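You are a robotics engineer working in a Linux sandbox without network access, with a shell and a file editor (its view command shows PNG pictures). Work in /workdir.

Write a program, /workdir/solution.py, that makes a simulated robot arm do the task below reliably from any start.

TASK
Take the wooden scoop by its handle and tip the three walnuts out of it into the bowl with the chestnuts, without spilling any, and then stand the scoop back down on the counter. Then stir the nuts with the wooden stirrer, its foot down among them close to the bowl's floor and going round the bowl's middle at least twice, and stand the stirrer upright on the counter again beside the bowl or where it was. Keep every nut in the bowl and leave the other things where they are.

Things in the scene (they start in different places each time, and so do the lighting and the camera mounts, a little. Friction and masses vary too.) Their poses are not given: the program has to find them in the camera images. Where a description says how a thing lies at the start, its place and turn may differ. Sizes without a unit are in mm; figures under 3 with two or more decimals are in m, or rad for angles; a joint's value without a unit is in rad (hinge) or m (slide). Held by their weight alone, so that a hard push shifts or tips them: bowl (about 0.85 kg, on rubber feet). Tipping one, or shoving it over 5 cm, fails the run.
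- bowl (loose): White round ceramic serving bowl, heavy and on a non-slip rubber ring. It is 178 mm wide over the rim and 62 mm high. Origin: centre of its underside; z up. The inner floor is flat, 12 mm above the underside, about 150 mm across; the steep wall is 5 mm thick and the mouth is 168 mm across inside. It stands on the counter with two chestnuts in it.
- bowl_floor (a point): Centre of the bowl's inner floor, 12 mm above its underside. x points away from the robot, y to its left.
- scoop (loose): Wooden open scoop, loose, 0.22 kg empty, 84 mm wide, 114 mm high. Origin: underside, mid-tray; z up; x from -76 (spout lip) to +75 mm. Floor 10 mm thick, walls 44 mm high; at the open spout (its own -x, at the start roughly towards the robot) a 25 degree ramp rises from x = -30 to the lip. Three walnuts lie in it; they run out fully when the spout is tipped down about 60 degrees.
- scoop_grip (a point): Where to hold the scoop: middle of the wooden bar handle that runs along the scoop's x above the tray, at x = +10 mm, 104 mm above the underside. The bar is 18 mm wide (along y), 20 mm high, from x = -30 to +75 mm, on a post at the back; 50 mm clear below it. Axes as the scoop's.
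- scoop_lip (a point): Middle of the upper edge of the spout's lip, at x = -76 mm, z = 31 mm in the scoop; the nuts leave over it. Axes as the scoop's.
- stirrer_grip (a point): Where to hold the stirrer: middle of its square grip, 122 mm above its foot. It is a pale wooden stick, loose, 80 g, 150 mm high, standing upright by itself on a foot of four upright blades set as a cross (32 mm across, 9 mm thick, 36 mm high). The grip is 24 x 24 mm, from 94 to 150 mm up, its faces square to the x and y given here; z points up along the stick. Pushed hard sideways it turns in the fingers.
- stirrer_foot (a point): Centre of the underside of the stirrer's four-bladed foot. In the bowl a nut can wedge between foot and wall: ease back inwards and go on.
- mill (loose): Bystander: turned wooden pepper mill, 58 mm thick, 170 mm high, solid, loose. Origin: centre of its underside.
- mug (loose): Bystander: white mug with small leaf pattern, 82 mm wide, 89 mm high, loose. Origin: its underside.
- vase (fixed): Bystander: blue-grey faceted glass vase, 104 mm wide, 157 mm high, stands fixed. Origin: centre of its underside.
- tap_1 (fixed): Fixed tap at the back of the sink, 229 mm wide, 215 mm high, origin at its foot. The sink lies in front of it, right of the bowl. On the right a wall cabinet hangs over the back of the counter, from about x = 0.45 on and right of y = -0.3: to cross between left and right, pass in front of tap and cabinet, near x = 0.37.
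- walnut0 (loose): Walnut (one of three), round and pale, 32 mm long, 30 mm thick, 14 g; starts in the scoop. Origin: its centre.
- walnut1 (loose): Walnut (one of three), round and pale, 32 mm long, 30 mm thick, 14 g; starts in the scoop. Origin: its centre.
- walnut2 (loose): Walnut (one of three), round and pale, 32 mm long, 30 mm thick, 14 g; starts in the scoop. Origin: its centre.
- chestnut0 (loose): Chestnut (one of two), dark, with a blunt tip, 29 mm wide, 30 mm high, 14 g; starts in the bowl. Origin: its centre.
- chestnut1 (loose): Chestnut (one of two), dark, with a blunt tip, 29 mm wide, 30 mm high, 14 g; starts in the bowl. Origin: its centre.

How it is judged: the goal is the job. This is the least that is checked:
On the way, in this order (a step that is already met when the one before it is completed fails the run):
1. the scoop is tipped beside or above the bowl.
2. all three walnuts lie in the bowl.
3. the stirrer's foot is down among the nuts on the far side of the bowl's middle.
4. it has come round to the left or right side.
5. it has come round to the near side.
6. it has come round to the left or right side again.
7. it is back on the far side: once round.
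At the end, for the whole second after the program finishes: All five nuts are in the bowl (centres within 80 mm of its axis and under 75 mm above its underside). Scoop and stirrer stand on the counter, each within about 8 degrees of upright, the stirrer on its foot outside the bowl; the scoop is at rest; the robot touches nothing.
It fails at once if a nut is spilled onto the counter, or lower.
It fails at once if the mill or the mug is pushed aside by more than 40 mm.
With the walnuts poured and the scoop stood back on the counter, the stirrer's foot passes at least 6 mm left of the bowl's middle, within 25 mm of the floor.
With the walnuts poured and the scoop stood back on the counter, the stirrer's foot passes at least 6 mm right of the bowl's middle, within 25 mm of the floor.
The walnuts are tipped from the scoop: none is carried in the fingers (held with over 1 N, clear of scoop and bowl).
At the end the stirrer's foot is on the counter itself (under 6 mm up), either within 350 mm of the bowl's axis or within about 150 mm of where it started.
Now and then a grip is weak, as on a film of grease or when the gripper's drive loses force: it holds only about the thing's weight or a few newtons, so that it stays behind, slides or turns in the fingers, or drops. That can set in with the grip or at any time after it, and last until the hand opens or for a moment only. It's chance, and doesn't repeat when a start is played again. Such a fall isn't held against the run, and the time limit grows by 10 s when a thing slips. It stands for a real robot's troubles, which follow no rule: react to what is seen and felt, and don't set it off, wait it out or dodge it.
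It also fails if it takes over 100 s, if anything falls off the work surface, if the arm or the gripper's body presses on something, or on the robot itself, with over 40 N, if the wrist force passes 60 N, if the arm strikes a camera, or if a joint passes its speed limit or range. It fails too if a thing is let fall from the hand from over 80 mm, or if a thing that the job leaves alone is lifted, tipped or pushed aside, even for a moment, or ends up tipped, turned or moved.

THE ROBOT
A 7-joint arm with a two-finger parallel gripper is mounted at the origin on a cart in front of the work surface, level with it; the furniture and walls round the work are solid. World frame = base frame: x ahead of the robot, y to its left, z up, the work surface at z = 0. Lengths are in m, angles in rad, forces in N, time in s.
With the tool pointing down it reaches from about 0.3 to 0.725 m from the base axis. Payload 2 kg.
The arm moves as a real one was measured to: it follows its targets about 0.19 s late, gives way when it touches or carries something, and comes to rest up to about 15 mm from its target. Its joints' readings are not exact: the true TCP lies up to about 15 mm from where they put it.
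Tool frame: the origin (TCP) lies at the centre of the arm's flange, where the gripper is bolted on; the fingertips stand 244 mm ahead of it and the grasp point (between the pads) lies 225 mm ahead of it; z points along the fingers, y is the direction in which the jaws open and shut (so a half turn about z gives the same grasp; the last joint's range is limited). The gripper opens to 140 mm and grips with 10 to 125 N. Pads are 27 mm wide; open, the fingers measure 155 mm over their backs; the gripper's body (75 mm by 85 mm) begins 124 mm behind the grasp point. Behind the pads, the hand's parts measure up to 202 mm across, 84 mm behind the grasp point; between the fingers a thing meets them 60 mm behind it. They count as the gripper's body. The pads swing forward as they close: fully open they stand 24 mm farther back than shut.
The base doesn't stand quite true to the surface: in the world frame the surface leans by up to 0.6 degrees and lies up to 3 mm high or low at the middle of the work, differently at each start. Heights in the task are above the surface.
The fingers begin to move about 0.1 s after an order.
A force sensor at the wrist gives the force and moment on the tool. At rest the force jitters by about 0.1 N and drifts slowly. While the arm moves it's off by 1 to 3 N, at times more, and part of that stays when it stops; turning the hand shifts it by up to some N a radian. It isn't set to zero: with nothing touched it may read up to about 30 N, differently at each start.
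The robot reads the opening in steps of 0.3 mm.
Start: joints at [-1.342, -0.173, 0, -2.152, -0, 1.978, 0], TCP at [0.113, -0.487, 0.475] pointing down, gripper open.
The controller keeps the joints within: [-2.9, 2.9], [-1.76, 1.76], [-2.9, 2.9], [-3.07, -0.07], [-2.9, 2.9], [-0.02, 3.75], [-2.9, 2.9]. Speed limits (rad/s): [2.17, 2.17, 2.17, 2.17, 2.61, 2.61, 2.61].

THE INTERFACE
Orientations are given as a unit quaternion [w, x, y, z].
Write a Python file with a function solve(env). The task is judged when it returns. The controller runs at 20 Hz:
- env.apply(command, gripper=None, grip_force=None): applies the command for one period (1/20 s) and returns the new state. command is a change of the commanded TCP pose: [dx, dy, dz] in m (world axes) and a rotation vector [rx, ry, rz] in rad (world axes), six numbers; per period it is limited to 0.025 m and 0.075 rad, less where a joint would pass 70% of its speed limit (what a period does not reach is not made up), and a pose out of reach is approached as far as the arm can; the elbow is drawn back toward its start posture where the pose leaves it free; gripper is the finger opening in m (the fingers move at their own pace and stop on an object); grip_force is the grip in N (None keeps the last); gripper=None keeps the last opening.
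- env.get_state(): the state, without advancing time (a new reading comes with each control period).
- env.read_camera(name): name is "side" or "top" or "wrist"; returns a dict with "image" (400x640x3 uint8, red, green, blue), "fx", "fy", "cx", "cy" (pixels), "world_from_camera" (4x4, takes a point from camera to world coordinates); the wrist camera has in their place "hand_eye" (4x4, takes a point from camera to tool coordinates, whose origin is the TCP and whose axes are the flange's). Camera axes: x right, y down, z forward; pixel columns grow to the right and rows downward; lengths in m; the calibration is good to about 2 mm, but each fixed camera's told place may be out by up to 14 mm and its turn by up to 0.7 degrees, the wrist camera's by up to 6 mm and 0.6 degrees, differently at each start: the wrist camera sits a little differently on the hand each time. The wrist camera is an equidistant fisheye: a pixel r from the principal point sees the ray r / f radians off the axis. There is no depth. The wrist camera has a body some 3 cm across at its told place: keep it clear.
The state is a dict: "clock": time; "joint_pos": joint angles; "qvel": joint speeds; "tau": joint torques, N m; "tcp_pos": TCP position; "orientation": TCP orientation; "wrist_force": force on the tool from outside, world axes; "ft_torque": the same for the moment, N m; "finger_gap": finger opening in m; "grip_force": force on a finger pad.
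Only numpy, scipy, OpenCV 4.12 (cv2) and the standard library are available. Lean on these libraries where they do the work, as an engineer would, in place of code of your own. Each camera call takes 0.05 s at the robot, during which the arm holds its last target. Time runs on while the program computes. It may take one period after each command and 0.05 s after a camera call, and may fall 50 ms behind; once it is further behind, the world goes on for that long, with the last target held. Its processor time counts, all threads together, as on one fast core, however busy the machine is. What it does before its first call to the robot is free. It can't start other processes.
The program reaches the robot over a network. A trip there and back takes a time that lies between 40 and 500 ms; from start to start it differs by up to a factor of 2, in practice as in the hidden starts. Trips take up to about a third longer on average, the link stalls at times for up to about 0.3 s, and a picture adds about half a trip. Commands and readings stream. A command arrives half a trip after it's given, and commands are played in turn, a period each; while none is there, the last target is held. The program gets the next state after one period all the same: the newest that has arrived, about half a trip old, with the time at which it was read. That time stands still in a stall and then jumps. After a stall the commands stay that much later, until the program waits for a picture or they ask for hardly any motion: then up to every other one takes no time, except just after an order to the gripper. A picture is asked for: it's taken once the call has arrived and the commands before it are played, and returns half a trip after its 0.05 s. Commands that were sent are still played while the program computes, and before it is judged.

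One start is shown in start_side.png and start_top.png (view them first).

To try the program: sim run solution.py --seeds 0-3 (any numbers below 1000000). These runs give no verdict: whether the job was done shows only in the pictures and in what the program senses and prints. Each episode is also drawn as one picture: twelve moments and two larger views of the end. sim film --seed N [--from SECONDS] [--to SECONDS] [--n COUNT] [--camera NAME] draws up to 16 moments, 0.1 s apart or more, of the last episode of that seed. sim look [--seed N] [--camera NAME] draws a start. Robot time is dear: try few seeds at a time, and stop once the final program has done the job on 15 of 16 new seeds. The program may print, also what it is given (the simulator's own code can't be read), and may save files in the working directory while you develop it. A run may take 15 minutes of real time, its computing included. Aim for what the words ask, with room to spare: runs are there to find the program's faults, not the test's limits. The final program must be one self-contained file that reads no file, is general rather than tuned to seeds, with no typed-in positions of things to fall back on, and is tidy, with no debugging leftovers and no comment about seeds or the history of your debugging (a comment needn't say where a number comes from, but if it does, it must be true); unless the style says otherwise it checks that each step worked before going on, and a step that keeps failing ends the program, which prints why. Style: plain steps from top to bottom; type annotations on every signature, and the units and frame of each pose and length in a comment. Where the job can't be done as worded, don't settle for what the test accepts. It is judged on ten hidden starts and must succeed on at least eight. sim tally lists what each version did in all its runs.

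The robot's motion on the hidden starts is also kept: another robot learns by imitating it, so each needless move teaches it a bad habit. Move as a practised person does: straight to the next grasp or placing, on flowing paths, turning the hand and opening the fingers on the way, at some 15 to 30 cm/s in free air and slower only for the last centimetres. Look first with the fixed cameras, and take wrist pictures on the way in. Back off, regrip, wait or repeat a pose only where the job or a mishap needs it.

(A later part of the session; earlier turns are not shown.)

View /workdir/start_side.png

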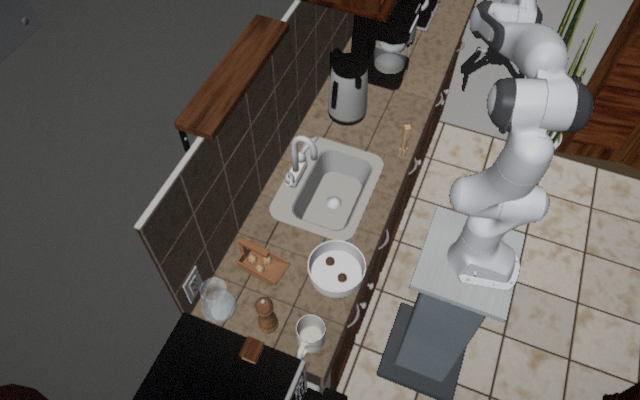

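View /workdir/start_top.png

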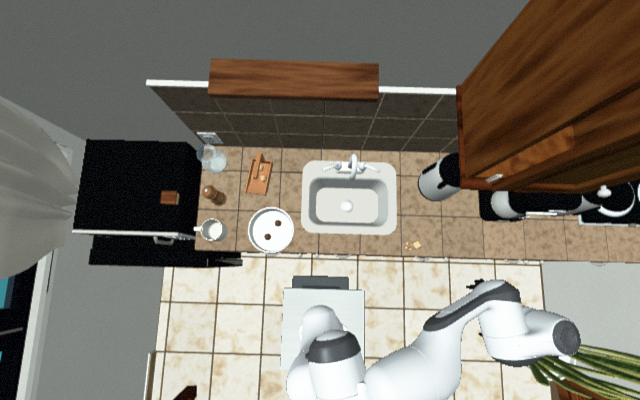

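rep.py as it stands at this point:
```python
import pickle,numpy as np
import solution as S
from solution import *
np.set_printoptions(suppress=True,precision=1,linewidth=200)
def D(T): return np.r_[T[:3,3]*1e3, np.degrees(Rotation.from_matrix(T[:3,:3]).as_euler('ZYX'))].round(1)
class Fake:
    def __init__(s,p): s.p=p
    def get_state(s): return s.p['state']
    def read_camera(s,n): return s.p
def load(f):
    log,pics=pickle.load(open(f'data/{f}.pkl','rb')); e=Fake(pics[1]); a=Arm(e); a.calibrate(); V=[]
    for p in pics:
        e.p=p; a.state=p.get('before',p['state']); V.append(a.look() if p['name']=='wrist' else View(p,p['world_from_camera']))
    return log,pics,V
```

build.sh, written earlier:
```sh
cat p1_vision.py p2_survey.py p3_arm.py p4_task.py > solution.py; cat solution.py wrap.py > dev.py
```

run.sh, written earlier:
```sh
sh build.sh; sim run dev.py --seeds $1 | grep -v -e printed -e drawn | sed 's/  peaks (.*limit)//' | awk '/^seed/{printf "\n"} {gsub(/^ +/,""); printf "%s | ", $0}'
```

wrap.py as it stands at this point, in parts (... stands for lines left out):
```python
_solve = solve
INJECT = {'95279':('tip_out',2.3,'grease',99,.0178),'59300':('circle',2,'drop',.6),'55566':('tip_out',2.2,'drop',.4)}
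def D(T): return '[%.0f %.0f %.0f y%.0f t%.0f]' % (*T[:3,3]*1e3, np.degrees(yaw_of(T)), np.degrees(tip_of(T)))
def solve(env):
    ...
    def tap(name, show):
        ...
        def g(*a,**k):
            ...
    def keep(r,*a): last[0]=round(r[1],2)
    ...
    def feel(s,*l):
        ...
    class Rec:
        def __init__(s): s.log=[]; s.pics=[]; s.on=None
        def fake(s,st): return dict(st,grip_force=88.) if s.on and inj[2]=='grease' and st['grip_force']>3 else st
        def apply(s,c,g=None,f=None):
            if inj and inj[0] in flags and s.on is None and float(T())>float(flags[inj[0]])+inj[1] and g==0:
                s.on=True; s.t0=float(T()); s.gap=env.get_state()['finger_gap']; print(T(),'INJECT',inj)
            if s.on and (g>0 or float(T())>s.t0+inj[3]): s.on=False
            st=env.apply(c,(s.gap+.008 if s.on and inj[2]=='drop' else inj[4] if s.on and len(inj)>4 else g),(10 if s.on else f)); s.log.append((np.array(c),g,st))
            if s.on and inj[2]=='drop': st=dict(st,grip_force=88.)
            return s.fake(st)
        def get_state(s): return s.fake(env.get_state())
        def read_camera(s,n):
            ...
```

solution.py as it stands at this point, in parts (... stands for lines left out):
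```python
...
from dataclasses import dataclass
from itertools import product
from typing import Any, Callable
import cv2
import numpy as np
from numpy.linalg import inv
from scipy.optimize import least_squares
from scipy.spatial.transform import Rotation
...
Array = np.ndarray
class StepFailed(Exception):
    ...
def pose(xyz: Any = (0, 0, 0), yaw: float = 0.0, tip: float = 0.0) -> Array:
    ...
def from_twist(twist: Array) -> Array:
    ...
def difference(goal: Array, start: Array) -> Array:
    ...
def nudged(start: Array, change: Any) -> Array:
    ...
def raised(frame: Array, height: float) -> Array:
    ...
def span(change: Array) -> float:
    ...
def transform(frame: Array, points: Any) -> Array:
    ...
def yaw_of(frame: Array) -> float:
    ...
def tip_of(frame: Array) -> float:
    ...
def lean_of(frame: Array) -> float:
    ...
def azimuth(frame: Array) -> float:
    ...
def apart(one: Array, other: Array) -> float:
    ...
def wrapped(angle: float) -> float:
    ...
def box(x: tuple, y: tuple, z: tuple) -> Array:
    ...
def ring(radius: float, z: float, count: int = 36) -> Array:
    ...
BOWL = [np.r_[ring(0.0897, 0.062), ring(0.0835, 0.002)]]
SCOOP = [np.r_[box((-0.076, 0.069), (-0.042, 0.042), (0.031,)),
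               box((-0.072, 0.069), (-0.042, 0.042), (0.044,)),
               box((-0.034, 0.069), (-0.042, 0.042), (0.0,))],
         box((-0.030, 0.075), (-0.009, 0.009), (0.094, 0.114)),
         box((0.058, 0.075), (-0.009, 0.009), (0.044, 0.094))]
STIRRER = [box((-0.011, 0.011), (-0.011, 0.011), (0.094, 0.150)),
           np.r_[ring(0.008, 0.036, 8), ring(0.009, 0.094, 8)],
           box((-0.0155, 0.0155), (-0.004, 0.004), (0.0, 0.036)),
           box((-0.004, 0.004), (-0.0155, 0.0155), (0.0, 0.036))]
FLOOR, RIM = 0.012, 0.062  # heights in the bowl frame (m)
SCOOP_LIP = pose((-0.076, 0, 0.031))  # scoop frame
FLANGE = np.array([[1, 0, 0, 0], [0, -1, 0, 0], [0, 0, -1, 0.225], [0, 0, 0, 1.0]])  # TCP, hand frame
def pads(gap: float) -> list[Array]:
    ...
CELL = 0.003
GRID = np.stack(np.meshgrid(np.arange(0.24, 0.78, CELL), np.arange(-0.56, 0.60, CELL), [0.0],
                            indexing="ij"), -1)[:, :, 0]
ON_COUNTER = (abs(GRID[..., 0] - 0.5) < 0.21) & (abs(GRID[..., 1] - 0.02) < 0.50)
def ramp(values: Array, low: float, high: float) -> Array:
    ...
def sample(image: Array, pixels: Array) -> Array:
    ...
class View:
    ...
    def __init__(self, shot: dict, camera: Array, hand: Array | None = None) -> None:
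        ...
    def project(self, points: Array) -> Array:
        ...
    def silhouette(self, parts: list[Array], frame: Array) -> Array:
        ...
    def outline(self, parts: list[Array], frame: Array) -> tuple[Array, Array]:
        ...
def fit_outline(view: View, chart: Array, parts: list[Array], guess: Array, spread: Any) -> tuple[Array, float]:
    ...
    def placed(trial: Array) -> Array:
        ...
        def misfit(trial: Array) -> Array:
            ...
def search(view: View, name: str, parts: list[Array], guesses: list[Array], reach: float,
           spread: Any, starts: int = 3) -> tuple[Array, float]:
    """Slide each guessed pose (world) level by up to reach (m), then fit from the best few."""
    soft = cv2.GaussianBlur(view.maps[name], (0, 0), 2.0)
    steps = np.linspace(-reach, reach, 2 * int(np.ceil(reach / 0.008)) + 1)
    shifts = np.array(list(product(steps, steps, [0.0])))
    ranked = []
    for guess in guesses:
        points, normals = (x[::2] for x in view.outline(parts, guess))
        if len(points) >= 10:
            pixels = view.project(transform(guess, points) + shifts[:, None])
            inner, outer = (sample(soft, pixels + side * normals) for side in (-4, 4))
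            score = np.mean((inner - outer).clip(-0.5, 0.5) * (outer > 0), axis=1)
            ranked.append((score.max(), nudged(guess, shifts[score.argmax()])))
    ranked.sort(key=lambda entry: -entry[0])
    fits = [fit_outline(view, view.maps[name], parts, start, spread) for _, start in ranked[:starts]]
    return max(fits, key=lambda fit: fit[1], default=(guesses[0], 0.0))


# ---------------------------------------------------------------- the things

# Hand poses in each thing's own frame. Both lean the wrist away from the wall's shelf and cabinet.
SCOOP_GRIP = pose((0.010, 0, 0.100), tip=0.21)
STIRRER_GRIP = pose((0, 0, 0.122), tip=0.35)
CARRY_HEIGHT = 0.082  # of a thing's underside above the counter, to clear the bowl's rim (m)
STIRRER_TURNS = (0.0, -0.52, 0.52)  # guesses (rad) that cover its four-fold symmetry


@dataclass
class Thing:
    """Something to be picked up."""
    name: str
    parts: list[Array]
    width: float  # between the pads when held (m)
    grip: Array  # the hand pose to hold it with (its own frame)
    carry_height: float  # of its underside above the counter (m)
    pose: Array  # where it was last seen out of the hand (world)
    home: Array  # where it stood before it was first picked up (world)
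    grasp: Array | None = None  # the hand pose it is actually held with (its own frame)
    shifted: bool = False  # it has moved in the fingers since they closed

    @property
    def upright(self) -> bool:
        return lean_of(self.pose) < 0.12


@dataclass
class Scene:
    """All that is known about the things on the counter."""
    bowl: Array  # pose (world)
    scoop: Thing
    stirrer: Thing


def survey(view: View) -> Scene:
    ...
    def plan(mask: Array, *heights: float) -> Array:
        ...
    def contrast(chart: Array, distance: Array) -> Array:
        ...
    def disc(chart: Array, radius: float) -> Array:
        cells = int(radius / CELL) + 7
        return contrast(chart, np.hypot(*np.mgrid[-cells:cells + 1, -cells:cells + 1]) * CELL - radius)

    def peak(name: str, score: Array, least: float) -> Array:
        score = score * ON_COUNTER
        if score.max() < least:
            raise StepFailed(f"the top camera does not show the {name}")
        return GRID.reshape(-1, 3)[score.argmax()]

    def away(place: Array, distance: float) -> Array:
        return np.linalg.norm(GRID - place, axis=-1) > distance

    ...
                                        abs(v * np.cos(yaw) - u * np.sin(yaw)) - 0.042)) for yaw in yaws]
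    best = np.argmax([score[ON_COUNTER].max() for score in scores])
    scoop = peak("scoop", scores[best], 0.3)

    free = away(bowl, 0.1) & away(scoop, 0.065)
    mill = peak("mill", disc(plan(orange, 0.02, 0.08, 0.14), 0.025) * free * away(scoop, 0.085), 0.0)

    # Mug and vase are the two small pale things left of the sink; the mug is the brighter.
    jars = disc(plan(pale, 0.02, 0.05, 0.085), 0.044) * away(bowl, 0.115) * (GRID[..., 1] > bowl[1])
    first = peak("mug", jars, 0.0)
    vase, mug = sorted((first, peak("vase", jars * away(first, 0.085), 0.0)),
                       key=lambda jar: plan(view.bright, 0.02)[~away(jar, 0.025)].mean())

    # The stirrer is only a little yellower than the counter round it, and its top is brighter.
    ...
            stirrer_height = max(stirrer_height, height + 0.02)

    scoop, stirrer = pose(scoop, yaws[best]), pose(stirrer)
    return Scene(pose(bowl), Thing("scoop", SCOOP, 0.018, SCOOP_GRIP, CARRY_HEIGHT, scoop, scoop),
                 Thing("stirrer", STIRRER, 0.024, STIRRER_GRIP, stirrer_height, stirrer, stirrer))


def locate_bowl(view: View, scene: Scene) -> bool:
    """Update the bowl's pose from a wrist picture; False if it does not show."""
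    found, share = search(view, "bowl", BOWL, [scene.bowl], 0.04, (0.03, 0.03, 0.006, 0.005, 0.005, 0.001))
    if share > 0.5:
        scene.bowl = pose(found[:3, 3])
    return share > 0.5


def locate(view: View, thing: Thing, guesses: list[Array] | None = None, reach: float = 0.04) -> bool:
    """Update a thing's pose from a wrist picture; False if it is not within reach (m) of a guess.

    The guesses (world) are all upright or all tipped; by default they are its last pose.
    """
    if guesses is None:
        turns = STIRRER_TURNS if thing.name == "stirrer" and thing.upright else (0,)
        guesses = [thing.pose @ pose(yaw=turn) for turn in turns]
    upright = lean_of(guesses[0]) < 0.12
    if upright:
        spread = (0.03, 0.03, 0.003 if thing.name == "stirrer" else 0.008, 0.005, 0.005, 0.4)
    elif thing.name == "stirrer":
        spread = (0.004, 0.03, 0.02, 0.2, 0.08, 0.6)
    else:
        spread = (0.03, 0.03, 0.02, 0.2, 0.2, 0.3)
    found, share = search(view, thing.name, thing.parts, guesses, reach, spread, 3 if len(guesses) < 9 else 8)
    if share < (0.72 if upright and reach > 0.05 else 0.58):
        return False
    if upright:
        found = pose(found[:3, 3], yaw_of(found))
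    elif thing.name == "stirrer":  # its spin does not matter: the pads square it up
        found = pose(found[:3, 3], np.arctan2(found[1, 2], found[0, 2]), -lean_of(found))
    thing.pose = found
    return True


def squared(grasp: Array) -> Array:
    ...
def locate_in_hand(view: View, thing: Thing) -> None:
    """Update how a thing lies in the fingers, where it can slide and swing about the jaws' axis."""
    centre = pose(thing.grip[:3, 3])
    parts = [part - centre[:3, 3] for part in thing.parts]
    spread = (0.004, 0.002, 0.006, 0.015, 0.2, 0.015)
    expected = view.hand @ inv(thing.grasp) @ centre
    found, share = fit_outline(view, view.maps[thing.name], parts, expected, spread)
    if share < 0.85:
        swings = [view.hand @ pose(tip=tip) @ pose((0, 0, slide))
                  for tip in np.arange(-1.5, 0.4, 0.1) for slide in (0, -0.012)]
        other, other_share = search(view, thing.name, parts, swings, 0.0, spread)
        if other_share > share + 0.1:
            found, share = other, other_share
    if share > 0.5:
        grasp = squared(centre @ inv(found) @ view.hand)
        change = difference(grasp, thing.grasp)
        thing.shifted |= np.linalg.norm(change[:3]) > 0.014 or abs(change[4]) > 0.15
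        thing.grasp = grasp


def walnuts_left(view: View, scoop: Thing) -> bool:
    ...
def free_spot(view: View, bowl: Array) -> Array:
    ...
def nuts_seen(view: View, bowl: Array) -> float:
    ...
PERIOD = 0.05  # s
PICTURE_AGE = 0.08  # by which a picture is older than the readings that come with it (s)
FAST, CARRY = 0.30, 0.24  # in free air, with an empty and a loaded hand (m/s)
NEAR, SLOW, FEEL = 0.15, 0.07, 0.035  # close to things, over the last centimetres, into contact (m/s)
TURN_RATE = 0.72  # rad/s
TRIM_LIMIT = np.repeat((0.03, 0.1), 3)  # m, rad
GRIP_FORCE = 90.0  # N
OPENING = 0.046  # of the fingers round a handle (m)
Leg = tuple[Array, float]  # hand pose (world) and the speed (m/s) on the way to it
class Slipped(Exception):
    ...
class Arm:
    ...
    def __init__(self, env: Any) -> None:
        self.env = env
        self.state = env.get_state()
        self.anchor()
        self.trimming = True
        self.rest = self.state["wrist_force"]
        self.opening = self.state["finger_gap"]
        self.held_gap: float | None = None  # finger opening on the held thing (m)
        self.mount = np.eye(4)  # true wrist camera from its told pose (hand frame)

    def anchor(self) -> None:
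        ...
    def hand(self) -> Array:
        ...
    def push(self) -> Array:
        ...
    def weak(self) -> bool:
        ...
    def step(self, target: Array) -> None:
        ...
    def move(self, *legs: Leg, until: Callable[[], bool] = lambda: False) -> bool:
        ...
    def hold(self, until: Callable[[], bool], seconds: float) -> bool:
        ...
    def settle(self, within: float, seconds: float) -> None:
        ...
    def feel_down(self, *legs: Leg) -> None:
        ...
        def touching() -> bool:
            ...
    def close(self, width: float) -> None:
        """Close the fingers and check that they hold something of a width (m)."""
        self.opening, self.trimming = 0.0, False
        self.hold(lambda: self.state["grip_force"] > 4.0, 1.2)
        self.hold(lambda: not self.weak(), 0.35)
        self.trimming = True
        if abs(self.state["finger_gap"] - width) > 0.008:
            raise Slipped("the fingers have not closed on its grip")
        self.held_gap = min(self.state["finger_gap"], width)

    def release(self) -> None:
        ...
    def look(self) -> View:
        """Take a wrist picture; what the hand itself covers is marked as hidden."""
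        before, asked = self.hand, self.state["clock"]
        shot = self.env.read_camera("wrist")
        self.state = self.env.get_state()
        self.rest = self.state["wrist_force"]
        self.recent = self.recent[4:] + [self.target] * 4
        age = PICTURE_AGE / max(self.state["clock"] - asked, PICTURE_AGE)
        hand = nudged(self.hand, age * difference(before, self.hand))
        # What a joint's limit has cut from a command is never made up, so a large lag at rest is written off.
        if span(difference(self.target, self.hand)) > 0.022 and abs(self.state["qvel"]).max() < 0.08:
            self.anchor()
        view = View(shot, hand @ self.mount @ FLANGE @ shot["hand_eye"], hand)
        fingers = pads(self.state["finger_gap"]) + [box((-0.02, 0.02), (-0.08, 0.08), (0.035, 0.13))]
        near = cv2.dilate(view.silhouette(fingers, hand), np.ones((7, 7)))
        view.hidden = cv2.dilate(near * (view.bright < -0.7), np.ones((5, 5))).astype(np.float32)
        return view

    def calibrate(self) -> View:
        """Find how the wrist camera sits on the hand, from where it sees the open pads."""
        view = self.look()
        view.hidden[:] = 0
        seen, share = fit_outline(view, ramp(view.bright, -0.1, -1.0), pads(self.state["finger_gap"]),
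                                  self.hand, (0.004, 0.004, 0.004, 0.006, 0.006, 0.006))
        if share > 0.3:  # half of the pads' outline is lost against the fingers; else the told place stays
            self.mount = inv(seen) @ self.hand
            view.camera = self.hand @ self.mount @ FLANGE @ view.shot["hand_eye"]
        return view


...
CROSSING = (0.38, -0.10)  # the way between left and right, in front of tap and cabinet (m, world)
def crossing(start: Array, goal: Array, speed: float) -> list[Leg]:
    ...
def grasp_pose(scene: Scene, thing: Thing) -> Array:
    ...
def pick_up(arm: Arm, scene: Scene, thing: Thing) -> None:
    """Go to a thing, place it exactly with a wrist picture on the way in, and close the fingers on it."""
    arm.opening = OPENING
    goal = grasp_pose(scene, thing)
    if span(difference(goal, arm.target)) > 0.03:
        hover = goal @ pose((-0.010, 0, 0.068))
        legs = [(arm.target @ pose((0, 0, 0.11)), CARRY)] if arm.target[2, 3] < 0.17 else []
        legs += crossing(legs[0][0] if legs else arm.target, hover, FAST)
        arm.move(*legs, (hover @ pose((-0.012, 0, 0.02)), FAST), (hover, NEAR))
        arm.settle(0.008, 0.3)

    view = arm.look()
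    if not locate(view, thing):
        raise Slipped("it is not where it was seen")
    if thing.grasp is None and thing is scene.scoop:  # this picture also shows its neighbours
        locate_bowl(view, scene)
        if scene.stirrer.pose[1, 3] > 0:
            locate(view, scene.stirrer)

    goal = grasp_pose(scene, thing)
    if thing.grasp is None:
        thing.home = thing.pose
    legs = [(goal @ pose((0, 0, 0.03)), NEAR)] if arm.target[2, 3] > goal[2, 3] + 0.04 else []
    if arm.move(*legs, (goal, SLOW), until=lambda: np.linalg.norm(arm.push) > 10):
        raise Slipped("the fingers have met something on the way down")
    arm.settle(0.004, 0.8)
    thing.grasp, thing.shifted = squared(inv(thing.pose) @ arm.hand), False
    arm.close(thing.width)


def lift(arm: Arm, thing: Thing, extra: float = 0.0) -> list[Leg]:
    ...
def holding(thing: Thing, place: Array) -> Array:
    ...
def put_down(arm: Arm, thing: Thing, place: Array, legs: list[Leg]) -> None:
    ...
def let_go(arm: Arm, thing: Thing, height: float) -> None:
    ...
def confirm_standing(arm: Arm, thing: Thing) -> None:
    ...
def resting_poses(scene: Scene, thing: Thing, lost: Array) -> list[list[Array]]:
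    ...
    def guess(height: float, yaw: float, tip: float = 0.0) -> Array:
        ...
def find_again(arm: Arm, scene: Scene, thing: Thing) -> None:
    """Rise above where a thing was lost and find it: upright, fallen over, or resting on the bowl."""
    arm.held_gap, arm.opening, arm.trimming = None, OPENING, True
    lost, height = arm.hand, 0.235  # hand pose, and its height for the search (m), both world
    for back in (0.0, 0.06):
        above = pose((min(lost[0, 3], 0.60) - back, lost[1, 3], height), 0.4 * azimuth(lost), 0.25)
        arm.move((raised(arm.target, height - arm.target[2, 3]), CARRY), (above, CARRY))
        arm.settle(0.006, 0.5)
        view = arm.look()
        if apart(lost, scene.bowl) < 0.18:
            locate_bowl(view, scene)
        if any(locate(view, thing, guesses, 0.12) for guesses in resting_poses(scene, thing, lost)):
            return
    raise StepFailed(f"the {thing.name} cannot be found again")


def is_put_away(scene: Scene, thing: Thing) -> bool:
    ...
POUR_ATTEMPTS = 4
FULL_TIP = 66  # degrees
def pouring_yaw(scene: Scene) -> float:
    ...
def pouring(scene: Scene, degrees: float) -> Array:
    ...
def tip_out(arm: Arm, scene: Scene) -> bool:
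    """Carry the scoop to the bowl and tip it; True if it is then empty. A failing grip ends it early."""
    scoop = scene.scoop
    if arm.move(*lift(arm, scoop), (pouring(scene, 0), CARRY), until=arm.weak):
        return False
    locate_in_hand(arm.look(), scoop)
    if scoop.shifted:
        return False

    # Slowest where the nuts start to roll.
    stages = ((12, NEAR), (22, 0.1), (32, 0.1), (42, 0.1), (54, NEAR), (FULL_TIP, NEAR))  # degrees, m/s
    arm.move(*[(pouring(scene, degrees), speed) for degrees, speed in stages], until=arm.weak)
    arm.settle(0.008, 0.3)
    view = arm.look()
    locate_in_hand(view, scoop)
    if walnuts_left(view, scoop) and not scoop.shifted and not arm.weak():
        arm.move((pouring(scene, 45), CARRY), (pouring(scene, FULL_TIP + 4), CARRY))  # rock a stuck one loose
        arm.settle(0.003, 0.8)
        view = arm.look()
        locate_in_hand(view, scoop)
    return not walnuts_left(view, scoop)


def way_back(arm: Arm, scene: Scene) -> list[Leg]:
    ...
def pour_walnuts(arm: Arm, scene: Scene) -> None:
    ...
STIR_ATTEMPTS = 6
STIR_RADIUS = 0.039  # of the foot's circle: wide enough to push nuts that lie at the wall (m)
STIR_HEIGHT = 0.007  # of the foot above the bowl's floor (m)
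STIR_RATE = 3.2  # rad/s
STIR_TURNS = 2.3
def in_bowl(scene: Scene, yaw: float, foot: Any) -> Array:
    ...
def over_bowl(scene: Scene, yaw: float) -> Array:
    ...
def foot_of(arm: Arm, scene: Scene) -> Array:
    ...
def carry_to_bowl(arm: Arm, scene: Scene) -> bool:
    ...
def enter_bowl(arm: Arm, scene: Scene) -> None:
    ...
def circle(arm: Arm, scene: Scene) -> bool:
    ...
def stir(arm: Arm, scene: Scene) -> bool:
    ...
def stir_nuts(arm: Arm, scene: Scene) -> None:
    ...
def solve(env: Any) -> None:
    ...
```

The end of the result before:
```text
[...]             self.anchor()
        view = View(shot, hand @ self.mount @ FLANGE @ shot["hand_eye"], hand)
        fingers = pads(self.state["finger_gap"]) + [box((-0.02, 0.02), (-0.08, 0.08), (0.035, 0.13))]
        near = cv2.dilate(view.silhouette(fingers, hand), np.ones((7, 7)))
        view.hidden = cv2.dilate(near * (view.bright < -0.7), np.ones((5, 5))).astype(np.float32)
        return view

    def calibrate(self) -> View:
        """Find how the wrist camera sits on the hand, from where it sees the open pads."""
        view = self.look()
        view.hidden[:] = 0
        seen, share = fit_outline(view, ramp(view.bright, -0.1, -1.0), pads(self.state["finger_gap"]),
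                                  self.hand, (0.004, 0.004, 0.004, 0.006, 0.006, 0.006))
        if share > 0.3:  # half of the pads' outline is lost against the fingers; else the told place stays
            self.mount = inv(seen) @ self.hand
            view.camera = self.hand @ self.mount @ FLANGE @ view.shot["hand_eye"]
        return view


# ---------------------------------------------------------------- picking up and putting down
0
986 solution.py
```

```bash
cd /workdir; python3 - <<'E'
def sub(f,a,b):
    s=open(f).read(); assert a in s,a; open(f,'w').write(s.replace(a,b))
sub('p2_survey.py','''    stirrer: Thing

''','''    stirrer: Thing
    bowl_seen: bool = False  # the wrist camera has placed the bowl

''')
sub('p2_survey.py','''def locate_bowl(view: View, scene: Scene) -> bool:
    """Update the bowl's pose from a wrist picture; False if it does not show."""''','''def locate_bowl(view: View, scene: Scene) -> None:
    """Update the bowl's pose from a wrist picture, if it shows there."""''')
sub('p2_survey.py','''        scene.bowl = pose(found[:3, 3])
    return share > 0.5
''','''        scene.bowl, scene.bowl_seen = pose(found[:3, 3]), True
''')
sub('p2_survey.py','left of the sink;','left of the bowl;')
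sub('p2_survey.py','''    if upright:
        spread =''','''    # How far a guess may be out (m, rad, own axes): a thing on a surface is tightly bound to it.
    if upright:
        spread =''')
sub('p2_survey.py','spread = (0.004, 0.002, 0.006, 0.015, 0.2, 0.015)','spread = (0.004, 0.002, 0.006, 0.015, 0.2, 0.015)  # m, rad, own axes')
sub('p2_survey.py','''        cells = int(radius''','''        """Contrast of a disc with a radius (m)."""
        cells = int(radius''')
sub('p2_survey.py','''        score = score * ON''','''        """The place (m, world) on the counter with the best score."""
        score = score * ON''')
sub('p2_survey.py','''        return np.linalg.norm(GRID - place''','''        """The grid cells more than a distance (m) from a place (m, world)."""
        return np.linalg.norm(GRID - place''')
sub('p4_task.py','''    locate_in_hand(arm.look(), scoop)
    if scoop.shifted:
        return False
''','''    view = arm.look()
    locate_in_hand(view, scoop)
    if scoop.shifted:
        return False
    if not scene.bowl_seen:
        locate_bowl(view, scene)
    if not scene.bowl_seen:
        raise StepFailed("the wrist camera does not show the bowl")
''')
sub('p4_task.py','''    if thing.grasp is None:
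        thing.home''','''    if thing.grasp is None and thing.upright:
        thing.home''')
sub('p3_arm.py','''        self.rest = self.state["wrist_force"]
        self.opening = self.state["finger_gap"]
''','''        self.rest = self.state["wrist_force"]  # the sensor's reading with nothing touched (N, world axes)
        self.opening = self.state["finger_gap"]  # ordered finger opening (m)
''')
sub('p3_arm.py','''        self.trimming = True
        self.rest = self''','''        self.trimming = True  # off while the hand is in contact
        self.rest = self''')
sub('p3_arm.py','''        if share > 0.3:  # half of the pads' outline is lost against the fingers; else the told place stays
''','''        # Only about half of the pads' outline stands out from the fingers. With less, the told place stays.
        if share > 0.3:
''')
E
sh build.sh; python3 - <<'E'
import ast
t=ast.parse(open('solution.py').read())
for n in ast.walk(t):
    if isinstance(n,ast.FunctionDef):
        a=n.args; 
        if n.returns is None or any(x.annotation is None and x.arg!='self' for x in a.args+a.kwonlyargs+([a.vararg] if a.vararg else [])): print('unannotated',n.name)
E
sim run solution.py --seeds 100-107 | grep -v printed | sed 's/  peaks (.*limit)//'
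cat > ends.py <<'E'
import sys,glob,os,cv2,numpy as np
ims=[]
for s in range(int(sys.argv[1]),int(sys.argv[2])+1):
    im=cv2.imread(max(glob.glob(f'pics/film_*_{s}.png'),key=os.path.getmtime))
    a=np.hstack([im[675:1125,0:600][60:360,130:470],cv2.resize(im[675:1125,600:][140:315,150:460],(531,300),interpolation=cv2.INTER_CUBIC)]); cv2.putText(a,str(s),(5,25),0,.9,(0,255,255),2); ims.append(a)
cv2.imwrite('v.png',np.vstack([np.hstack(ims[i:i+2]) for i in range(0,len(ims),2)]))
E
python3 ends.py 100 107
```

View /workdir/v.png

```text
seed 100: stopped at 43.07 s: the arm or the gripper's body pressed on something with over 40 N (gripper body on microwave_1_c0) (43.07 s, 0.82 s of it while the program computed)
: {'wrist_N': 36.49, 'joint_speed': 0.62}
    Stirrer: the fingers have not closed on its grip
seed 101: ran (38.14 s, 0.42 s of it while the program computed)
: {'wrist_N': 8.27, 'joint_speed': 0.41}
    Done: walnuts poured, nuts stirred, scoop and stirrer standing.
seed 102: ran (44.67 s, 0.45 s of it while the program computed)
: {'wrist_N': 10.62, 'joint_speed': 0.52}
    Done: walnuts poured, nuts stirred, scoop and stirrer standing.
seed 103: ran (45.4 s, 0.51 s of it while the program computed)
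: {'wrist_N': 10.35, 'joint_speed': 0.54}
    Done: walnuts poured, nuts stirred, scoop and stirrer standing.
seed 104: ran (39.96 s, 0.54 s of it while the program computed)
: {'wrist_N': 12.34, 'joint_speed': 0.54}
    Done: walnuts poured, nuts stirred, scoop and stirrer standing.
seed 105: ran (45.48 s, 0.35 s of it while the program computed)
: {'wrist_N': 9.24, 'joint_speed': 0.5}
    Done: walnuts poured, nuts stirred, scoop and stirrer standing.
seed 106: ran (41.49 s, 0.72 s of it while the program computed)
: {'wrist_N': 12.29, 'joint_speed': 0.39}
    Done: walnuts poured, nuts stirred, scoop and stirrer standing.
seed 107: ran (41.38 s, 0.38 s of it while the program computed)
: {'wrist_N': 9.04, 'joint_speed': 0.57}
    Done: walnuts poured, nuts stirred, scoop and stirrer standing.
seed 100 drawn, picture: /workdir/pics/film_49_100.png
seed 101 drawn, picture: /workdir/pics/film_49_101.png
seed 102 drawn, picture: /workdir/pics/film_49_102.png
seed 103 drawn, picture: /workdir/pics/film_49_103.png
seed 104 drawn, picture: /workdir/pics/film_49_104.png
seed 105 drawn, picture: /workdir/pics/film_49_105.png
seed 106 drawn, picture: /workdir/pics/film_49_106.png
seed 107 drawn, picture: /workdir/pics/film_49_107.png
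8 run
```

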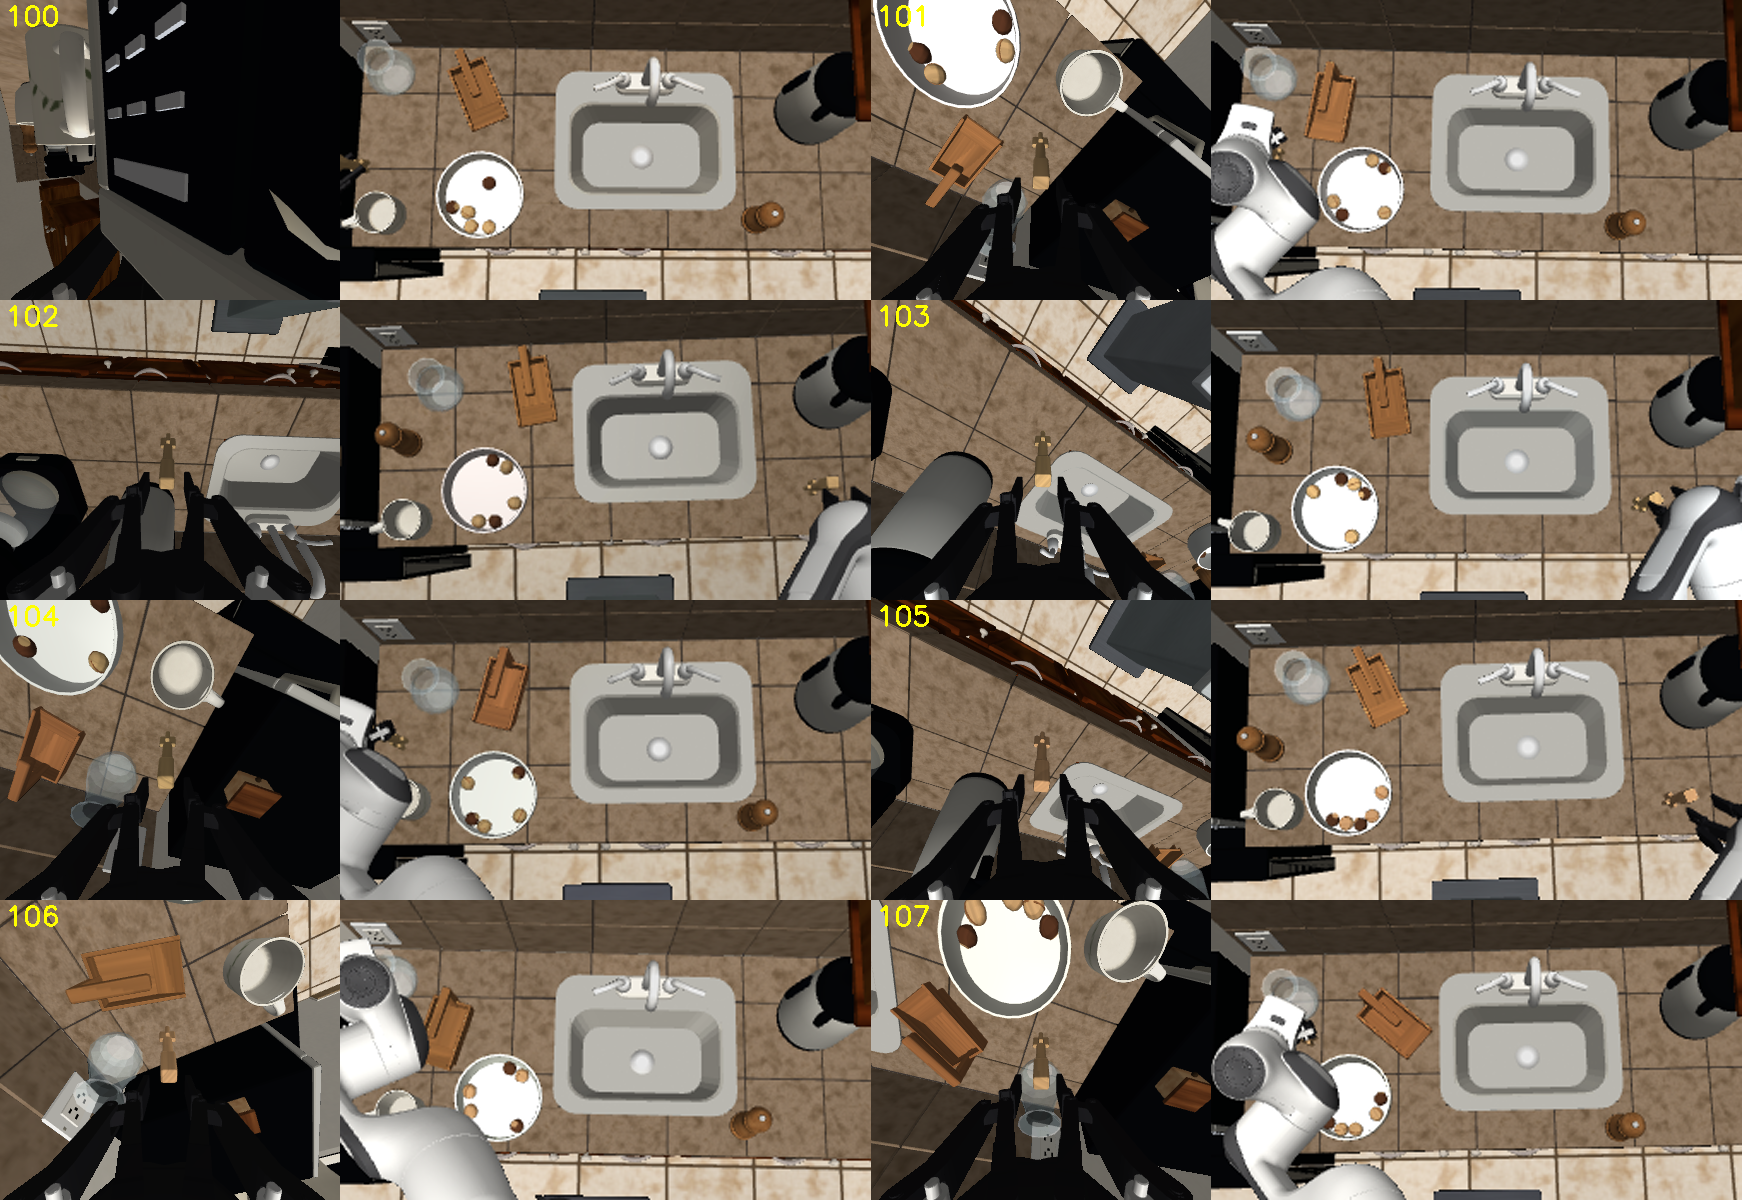

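```bash
cd /workdir; sim film --seed 100 --from 17 --to 43 --n 16 --camera wrist;  sim film --seed 100 --from 17 --to 43 --n 16 --camera side; ls -t pics | head -2; cd pics; python3 -c "
import cv2,numpy as np,glob,os
f=sorted(glob.glob('part_*_100.png'),key=os.path.getmtime); cv2.imwrite('../v.png',np.vstack([cv2.imread(x) for x in f]))"
```

View /workdir/v.png

```text
picture: /workdir/pics/part_2_100.png
picture: /workdir/pics/part_3_100.png
part_3_100.png
part_2_100.png
```

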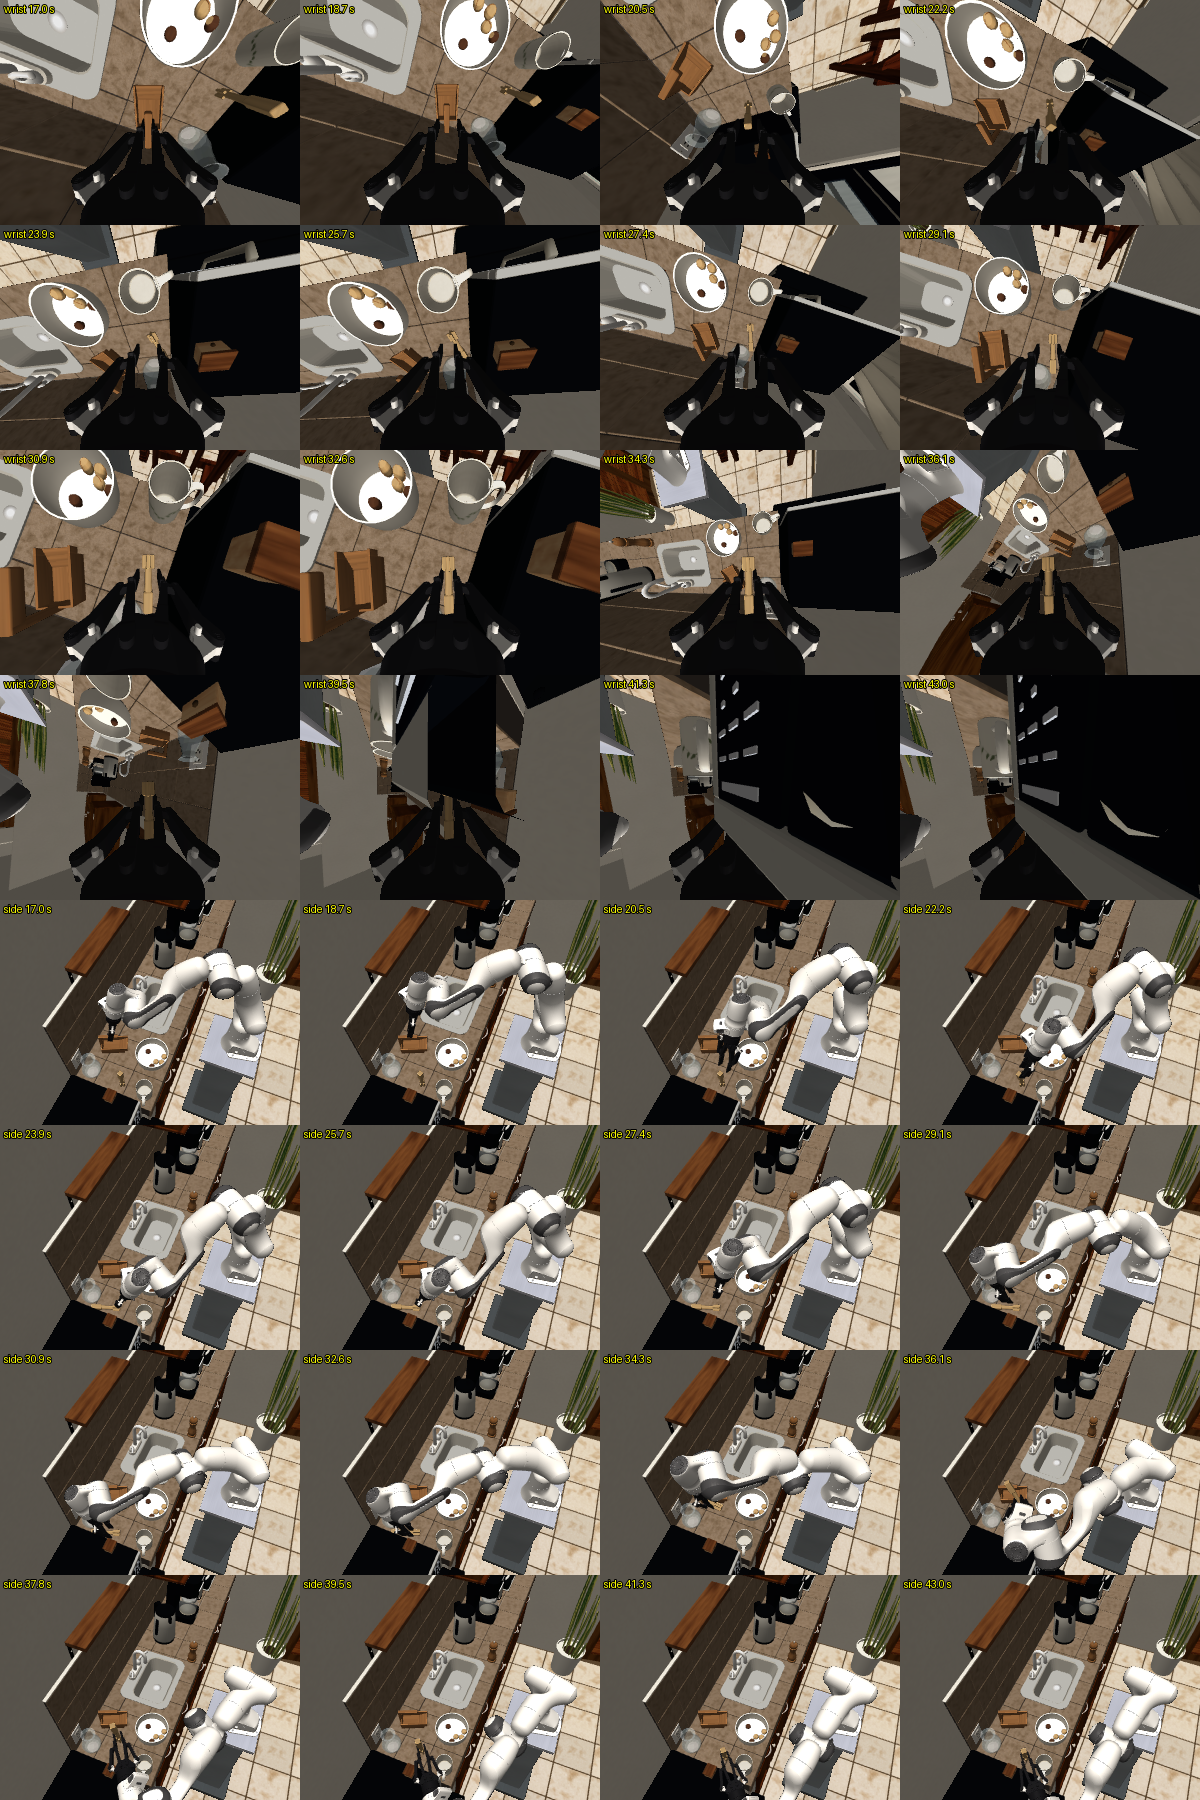

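```bash
cd /workdir; sed -i "s/^INJECT = .*/INJECT = {}/" wrap.py; sed -i 's/^        g=\[(round/        pickle.dump((r.log,r.pics),open(name,"wb"))\n&/' wrap.py; sed -i "s/st=env.apply(c,(s.gap/if len(s.log)%100==99: pickle.dump((s.log,[]),open('data\/last.pkl','wb'))\n            &/" wrap.py; sh run.sh 100; python3 - <<'E'
from rep import *
np.set_printoptions(precision=2)
log,_=pickle.load(open('data/last.pkl','rb')); a=Arm(Fake(dict(state=log[0][2]))); T=a.hand@FLANGE
for i,(c,g,s) in enumerate(log):
    T=nudged(T,c); a.state=s
    if s['clock']>20 and i%8==0: print(round(s['clock'],1),D(T@inv(FLANGE)).round(),D(a.hand).round(),s['joint_pos'],abs(s['qvel']).max().round(1))
E
```

```text

seed 100: ran (52.48 s, 1.15 s of it while the program computed) | : {'wrist_N': 9.02, 'joint_speed': 0.64} | data/r68873.pkl | 4.6 scoop True [618 262 1 y23 t0] 0.97 | 4.6 bowl [403 250 -1 y-0 t0] 1.0 nuts 1.9 | 4.6 stirrer True [488 453 0 y-20 t-0] 0.86 | 6.4 picked [6 0 101 y0 t12] | 8.9 held [9 0 105 y0 t11]  | 11.8 held [12 0 103 y0 t9]  | 15.9 held [11 0 104 y0 t11]  | 18.2 scoop True [624 266 -1 y23 t0] 0.92 | 20.9 stirrer True [487 453 -0 y82 t0] 0.94 | Stirrer: the fingers have not closed on its grip | 27.8 stirrer False [487 453 -0 y-8 t0] 0.46 | 28.0 stirrer True [503 465 13 y23 t-90] 0.78 | 29.9 stirrer True [498 459 12 y22 t-91] 0.76 | Stirrer: the fingers have met something on the way down | 33.7 stirrer False [498 459 12 y22 t-91] 0.52 | 33.9 stirrer True [507 456 14 y25 t-86] 1.0 | 35.8 stirrer True [500 457 14 y25 t-89] 0.95 | 38.6 picked [-7 0 39 y0 t72] | 43.8 held [-2 0 38 y0 t75]  | 43.8 bowl [403 250 -1 y-0 t0] 0.33 nuts 2.7 | 46.3 held [-2 0 38 y0 t75]  | 46.3 bowl [403 250 -1 y-0 t0] 0.1 nuts 15.4 | 49.1 held [-2 0 38 y0 t75]  | 49.1 bowl [403 250 -1 y-0 t0] 0.1 nuts 16.0 | Stopped: the stirrer's foot does not get down to the bowl's floor | dips [] q4min -2.67 q7max 2.66 | 1 run | 20.3 [473. 425. 186.  71. -21.   0.] [475. 410. 195.  69. -20.   1.] [ 0.54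  0.03  0.1  -2.17  0.29  2.47 -0.76] 0.2
21.0 [474. 424. 185.  70. -21.   0.] [473. 419. 186.  70. -20.   0.] [ 0.56  0.05  0.1  -2.17  0.3   2.49 -0.79] 0.0
21.4 [476. 431. 178.  58. -21.   0.] [476. 422. 186.  69. -20.   0.] [ 0.57  0.05  0.1  -2.18  0.3   2.52 -0.75] 0.5
21.8 [476. 438. 171.  42. -21.   0.] [476. 433. 178.  54. -20.   1.] [ 0.62  0.06  0.09 -2.21  0.18  2.61 -0.38] 1.1
22.1 [476. 444. 164.  25. -21.   0.] [474. 436. 171.  39. -20.   0.] [ 0.68  0.07  0.07 -2.22 -0.04  2.63  0.09] 1.3
22.6 [477. 451. 157.   9. -21.   1.] [473. 444. 165.  23. -21.   1.] [ 0.76  0.09  0.03 -2.2  -0.24  2.63  0.58] 1.1
22.9 [478. 456. 147.  -6. -20.   0.] [474. 453. 164.   6. -21.   2.] [ 0.83  0.14 -0.01 -2.11 -0.36  2.53  0.98] 0.9
23.4 [487. 455. 124.  -8. -20.   0.] [474. 456. 143.  -6. -20.   2.] [ 0.89  0.23 -0.04 -2.03 -0.4   2.44  1.24] 0.2
23.7 [490. 456. 121.  -8. -21.  -0.] [483. 449. 121.  -7. -19.   0.] [ 0.9   0.28 -0.05 -2.   -0.41  2.44  1.26] 0.1
24.1 [491. 457. 121.  -8. -21.  -0.] [486. 453. 121.  -8. -20.   0.] [ 0.91  0.29 -0.07 -1.99 -0.41  2.44  1.28] 0.0
24.6 [491. 457. 121.  -8. -21.  -0.] [487. 454. 121.  -8. -20.   0.] [ 0.92  0.29 -0.07 -1.99 -0.42  2.44  1.28] 0.0
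24.9 [491. 457. 121.  -8. -21.  -0.] [488. 454. 121.  -8. -20.   0.] [ 0.92  0.29 -0.08 -1.99 -0.42  2.44  1.28] 0.0
25.3 [491. 457. 121.  -8. -21.  -0.] [488. 453. 121.  -8. -20.   0.] [ 0.93  0.29 -0.08 -1.99 -0.42  2.44  1.28] 0.0
25.7 [490. 457. 147.  -8. -21.  -0.] [488. 453. 122.  -8. -20.   0.] [ 0.93  0.29 -0.09 -1.99 -0.42  2.44  1.28] 0.0
26.1 [490. 456. 229.  -6. -20.  -0.] [497. 457. 156.  -9. -21.   0.] [ 0.94  0.27 -0.09 -1.93 -0.41  2.36  1.28] 0.5
26.6 [489. 456. 235.   9. -17.  -1.] [497. 459. 234.  -4. -21.   0.] [ 0.94  0.17 -0.09 -1.87 -0.36  2.24  1.13] 0.8
26.9 [488. 456. 235.  17. -14.  -0.] [496. 453. 233.  10. -17.  -2.] [ 0.89  0.17 -0.07 -1.87 -0.23  2.24  0.77] 0.9
27.3 [484. 456. 236.  17. -14.   0.] [495. 453. 232.  16. -15.  -1.] [ 0.86  0.16 -0.06 -1.87 -0.17  2.24  0.61] 0.0
28.2 [492. 460. 227.  18. -12.   1.] [491. 456. 235.  16. -15.  -0.] [ 0.85  0.16 -0.05 -1.87 -0.16  2.24  0.6 ] 0.0
28.7 [553. 487. 173.  20.   4.   0.] [498. 452. 222.  18.  -8.  -0.] [ 0.81  0.25 -0.05 -1.74 -0.06  2.12  0.48] 1.1
29.1 [613. 515. 117.  23.  19.   1.] [534. 460. 158.  19.   5.  -2.] [ 0.73  0.66 -0.03 -1.21  0.02  1.77  0.37] 1.2
29.5 [626. 522.  94.  23.  21.   1.] [541. 469. 106.  20.  12.  -3.] [ 0.71  0.99 -0.01 -0.76  0.03  1.53  0.35] 1.1
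30.1 [651. 533.  82.  24.  26.   2.] [569. 491. 137.  21.   8.   1.] [ 0.68  1.08  0.03 -0.52  0.03  1.48  0.33] 0.1
30.4 [651. 539.  24.  24.  29.  -1.] [561. 481. 102.  21.  11.   1.] [ 0.66  1.14  0.05 -0.5   0.03  1.47  0.32] 0.2
30.8 [644. 536.   1.  23.  29.  -2.] [556. 470.  47.  21.  13.  -2.] [ 0.66  1.18  0.06 -0.58 -0.01  1.53  0.32] 0.4
31.2 [644. 536.  72.  23.  29.  -3.] [553. 468.  37.  21.  13.  -2.] [ 0.66  1.14  0.06 -0.68 -0.01  1.58  0.32] 0.1
31.6 [644. 536. 167.  23.  29.  -3.] [545. 476. 123.  22.  12.  -2.] [ 0.68  1.11  0.06 -0.5  -0.01  1.4   0.32] 0.4
32.0 [628. 527. 205.  22.  20.  -3.] [536. 467. 209.  22.  11.  -1.] [ 0.68  1.02  0.06 -0.44 -0.01  1.28  0.32] 0.5
32.5 [602. 512. 206.  20.   3.  -4.] [544. 477. 247.  21.   4.  -2.] [ 0.72  1.12  0.03 -0.17 -0.03  1.19  0.35] 0.3
32.9 [586. 501. 205.  19.  -7.  -3.] [572. 520. 285.  19.  -8.  -4.] [ 0.79  1.12 -0.02 -0.1  -0.1   1.32  0.42] 0.3
33.2 [581. 482. 205.  18.  -8.  -2.] [582. 532. 299.  18. -12.  -5.] [ 0.82  1.12 -0.05 -0.09 -0.13  1.36  0.46] 0.0
34.1 [576. 468. 188.  19.  -5.  -1.] [597. 517. 310.  17. -13.  -4.] [ 0.79  1.11 -0.04 -0.08 -0.13  1.36  0.46] 0.0
34.5 [589. 462.  97.  23.  10.   1.] [604. 521. 275.  17. -10.  -4.] [ 0.77  1.06 -0.03 -0.26 -0.11  1.45  0.44] 0.9
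34.9 [604. 458.  13.  27.  22.   3.] [588. 485. 174.  21.   3.  -2.] [ 0.7   1.07 -0.01 -0.46 -0.01  1.46  0.33] 0.3
35.3 [611. 464.   1.  27.  23.   4.] [572. 462.  85.  23.  12.  -1.] [ 0.65  1.18  0.04 -0.48  0.    1.46  0.27] 0.1
36.0 [626. 477.   3.  28.  25.   4.] [567. 468.  85.  24.  12.   0.] [ 0.65  1.18  0.06 -0.48  0.    1.46  0.26] 0.0
36.4 [665. 509. -16.  28.  31.   4.] [563. 467.  80.  24.  12.   1.] [ 0.64  1.19  0.07 -0.47  0.    1.45  0.26] 0.2
36.8 [675. 518. -38.  29.  33.   4.] [550. 459.  44.  25.  16.   1.] [ 0.63  1.24  0.09 -0.46  0.    1.44  0.24] 0.1
37.2 [694. 532. -43.  29.  34.   3.] [545. 461.  28.  25.  17.   2.] [ 0.63  1.25  0.1  -0.5   0.    1.47  0.24] 0.0
37.6 [699. 546. -43.  28.  36.   2.] [543. 461.  24.  25.  17.   2.] [ 0.63  1.25  0.1  -0.5   0.    1.47  0.24] 0.0
37.8 [700. 547. -41.  28.  38.   1.] [539. 464.  22.  25.  17.   2.] [ 0.64  1.26  0.1  -0.5   0.    1.47  0.24] 0.0
38.4 [700. 547. -41.  28.  38.   1.] [537. 463.  21.  25.  17.   1.] [ 0.64  1.26  0.1  -0.5  -0.    1.47  0.24] 0.1
38.8 [700. 547. -32.  28.  39.   1.] [536. 459.  22.  25.  18.   0.] [ 0.64  1.26  0.09 -0.5  -0.    1.46  0.24] 0.0
39.2 [700. 547.  56.  28.  40.   1.] [534. 458.  23.  25.  18.   0.] [ 0.64  1.26  0.09 -0.5  -0.    1.45  0.24] 0.2
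39.6 [698. 546. 148.  27.  40.   0.] [526. 449.  84.  26.  19.   0.] [ 0.65  1.19  0.09 -0.46 -0.    1.33  0.24] 0.4
40.0 [652. 511. 162.  13.  33.  -5.] [516. 440. 183.  26.  18.  -0.] [ 0.65  1.05  0.09 -0.45 -0.    1.2   0.25] 0.4
40.4 [598. 468. 156.  -3.  24.  -8.] [507. 422. 225.  18.  17.  -3.] [ 0.65  1.13  0.08 -0.19 -0.    1.03  0.37] 0.5
40.8 [548. 425. 148. -17.  15.  -8.] [516. 418. 244.   4.  12.  -7.] [ 0.67  1.15  0.04 -0.11 -0.02  1.    0.6 ] 0.6
41.2 [501. 380. 139. -31.   6.  -7.] [518. 409. 273. -11.   6. -12.] [ 0.7   1.12 -0.   -0.08 -0.06  0.97  0.86] 0.6
41.6 [475. 351. 114. -36.  -6.  -5.] [511. 401. 303. -26.  -2. -14.] [ 0.74  1.07 -0.04 -0.08 -0.11  0.94  1.12] 0.6
41.9 [465. 334.  68. -34. -22.  -5.] [507. 398. 319. -34.  -9. -15.] [ 0.79  1.06 -0.08 -0.08 -0.17  0.92  1.27] 0.3
42.4 [456. 313.  22. -33. -38.  -6.] [510. 414. 302. -33. -25. -19.] [ 0.95  1.14 -0.21 -0.08 -0.35  0.96  1.31] 0.4
42.8 [450. 289. -20. -32. -54.  -5.] [518. 430. 272. -31. -41. -22.] [ 1.06  1.26 -0.31 -0.08 -0.49  1.01  1.4 ] 0.3
43.2 [442. 278. -32. -34. -61.  -2.] [519. 438. 236. -30. -57. -25.] [ 1.14  1.41 -0.39 -0.08 -0.62  1.04  1.53] 0.4
44.0 [444. 279. -32. -38. -62.   7.] [530. 459. 217. -36. -68. -16.] [ 1.19  1.5  -0.45 -0.08 -0.71  1.11  1.66] 0.0
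44.4 [452. 284. -67. -39. -64.   9.] [534. 465. 212. -39. -69. -12.] [ 1.19  1.51 -0.45 -0.09 -0.72  1.13  1.69] 0.1
44.8 [456. 287. -96. -40. -64.  10.] [548. 475. 166. -42. -71.  -8.] [ 1.21  1.51 -0.45 -0.24 -0.72  1.24  1.81] 0.7
45.2 [454. 284. -19. -40. -64.  10.] [550. 475. 172. -43. -73.  -7.] [ 1.32  1.48 -0.84 -0.4  -0.36  1.32  1.81] 0.5
45.6 [450. 275. -52. -40. -64.  10.] [544. 471. 234. -45. -72.  -6.] [ 1.28  1.45 -0.86 -0.26 -0.35  1.21  1.72] 0.5
46.3 [450. 275. -52. -40. -64.  10.] [544. 466. 199. -40. -72. -10.] [ 1.21  1.55 -0.81 -0.11 -0.39  1.18  1.72] 0.0
46.7 [472. 279. -72. -40. -64.  10.] [544. 465. 197. -40. -72. -10.] [ 1.21  1.55 -0.79 -0.11 -0.4   1.18  1.72] 0.1
47.1 [486. 281. -95. -40. -64.  10.] [575. 467. 170. -40. -72.  -9.] [ 1.25  1.5  -0.79 -0.33 -0.41  1.33  1.78] 0.6
47.5 [ 486.  281. -113.  -40.  -64.   10.] [572. 461. 160. -42. -72.  -8.] [ 1.31  1.5  -0.93 -0.43 -0.25  1.37  1.79] 0.3
47.9 [479. 280. -20. -40. -64.  10.] [573. 461. 162. -43. -72.  -7.] [ 1.32  1.5  -0.97 -0.44 -0.22  1.37  1.79] 0.2
48.3 [450. 275. -51. -40. -64.  10.] [557. 461. 226. -44. -71.  -7.] [ 1.24  1.48 -0.95 -0.21 -0.26  1.21  1.7 ] 0.6
48.7 [450. 275. -52. -40. -64.  10.] [541. 465. 195. -39. -72. -12.] [ 1.22  1.56 -0.92 -0.12 -0.28  1.18  1.71] 0.1
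49.4 [464. 274. -63. -41. -64.  10.] [543. 465. 196. -39. -72. -11.] [ 1.21  1.56 -0.88 -0.11 -0.32  1.17  1.71] 0.1
```

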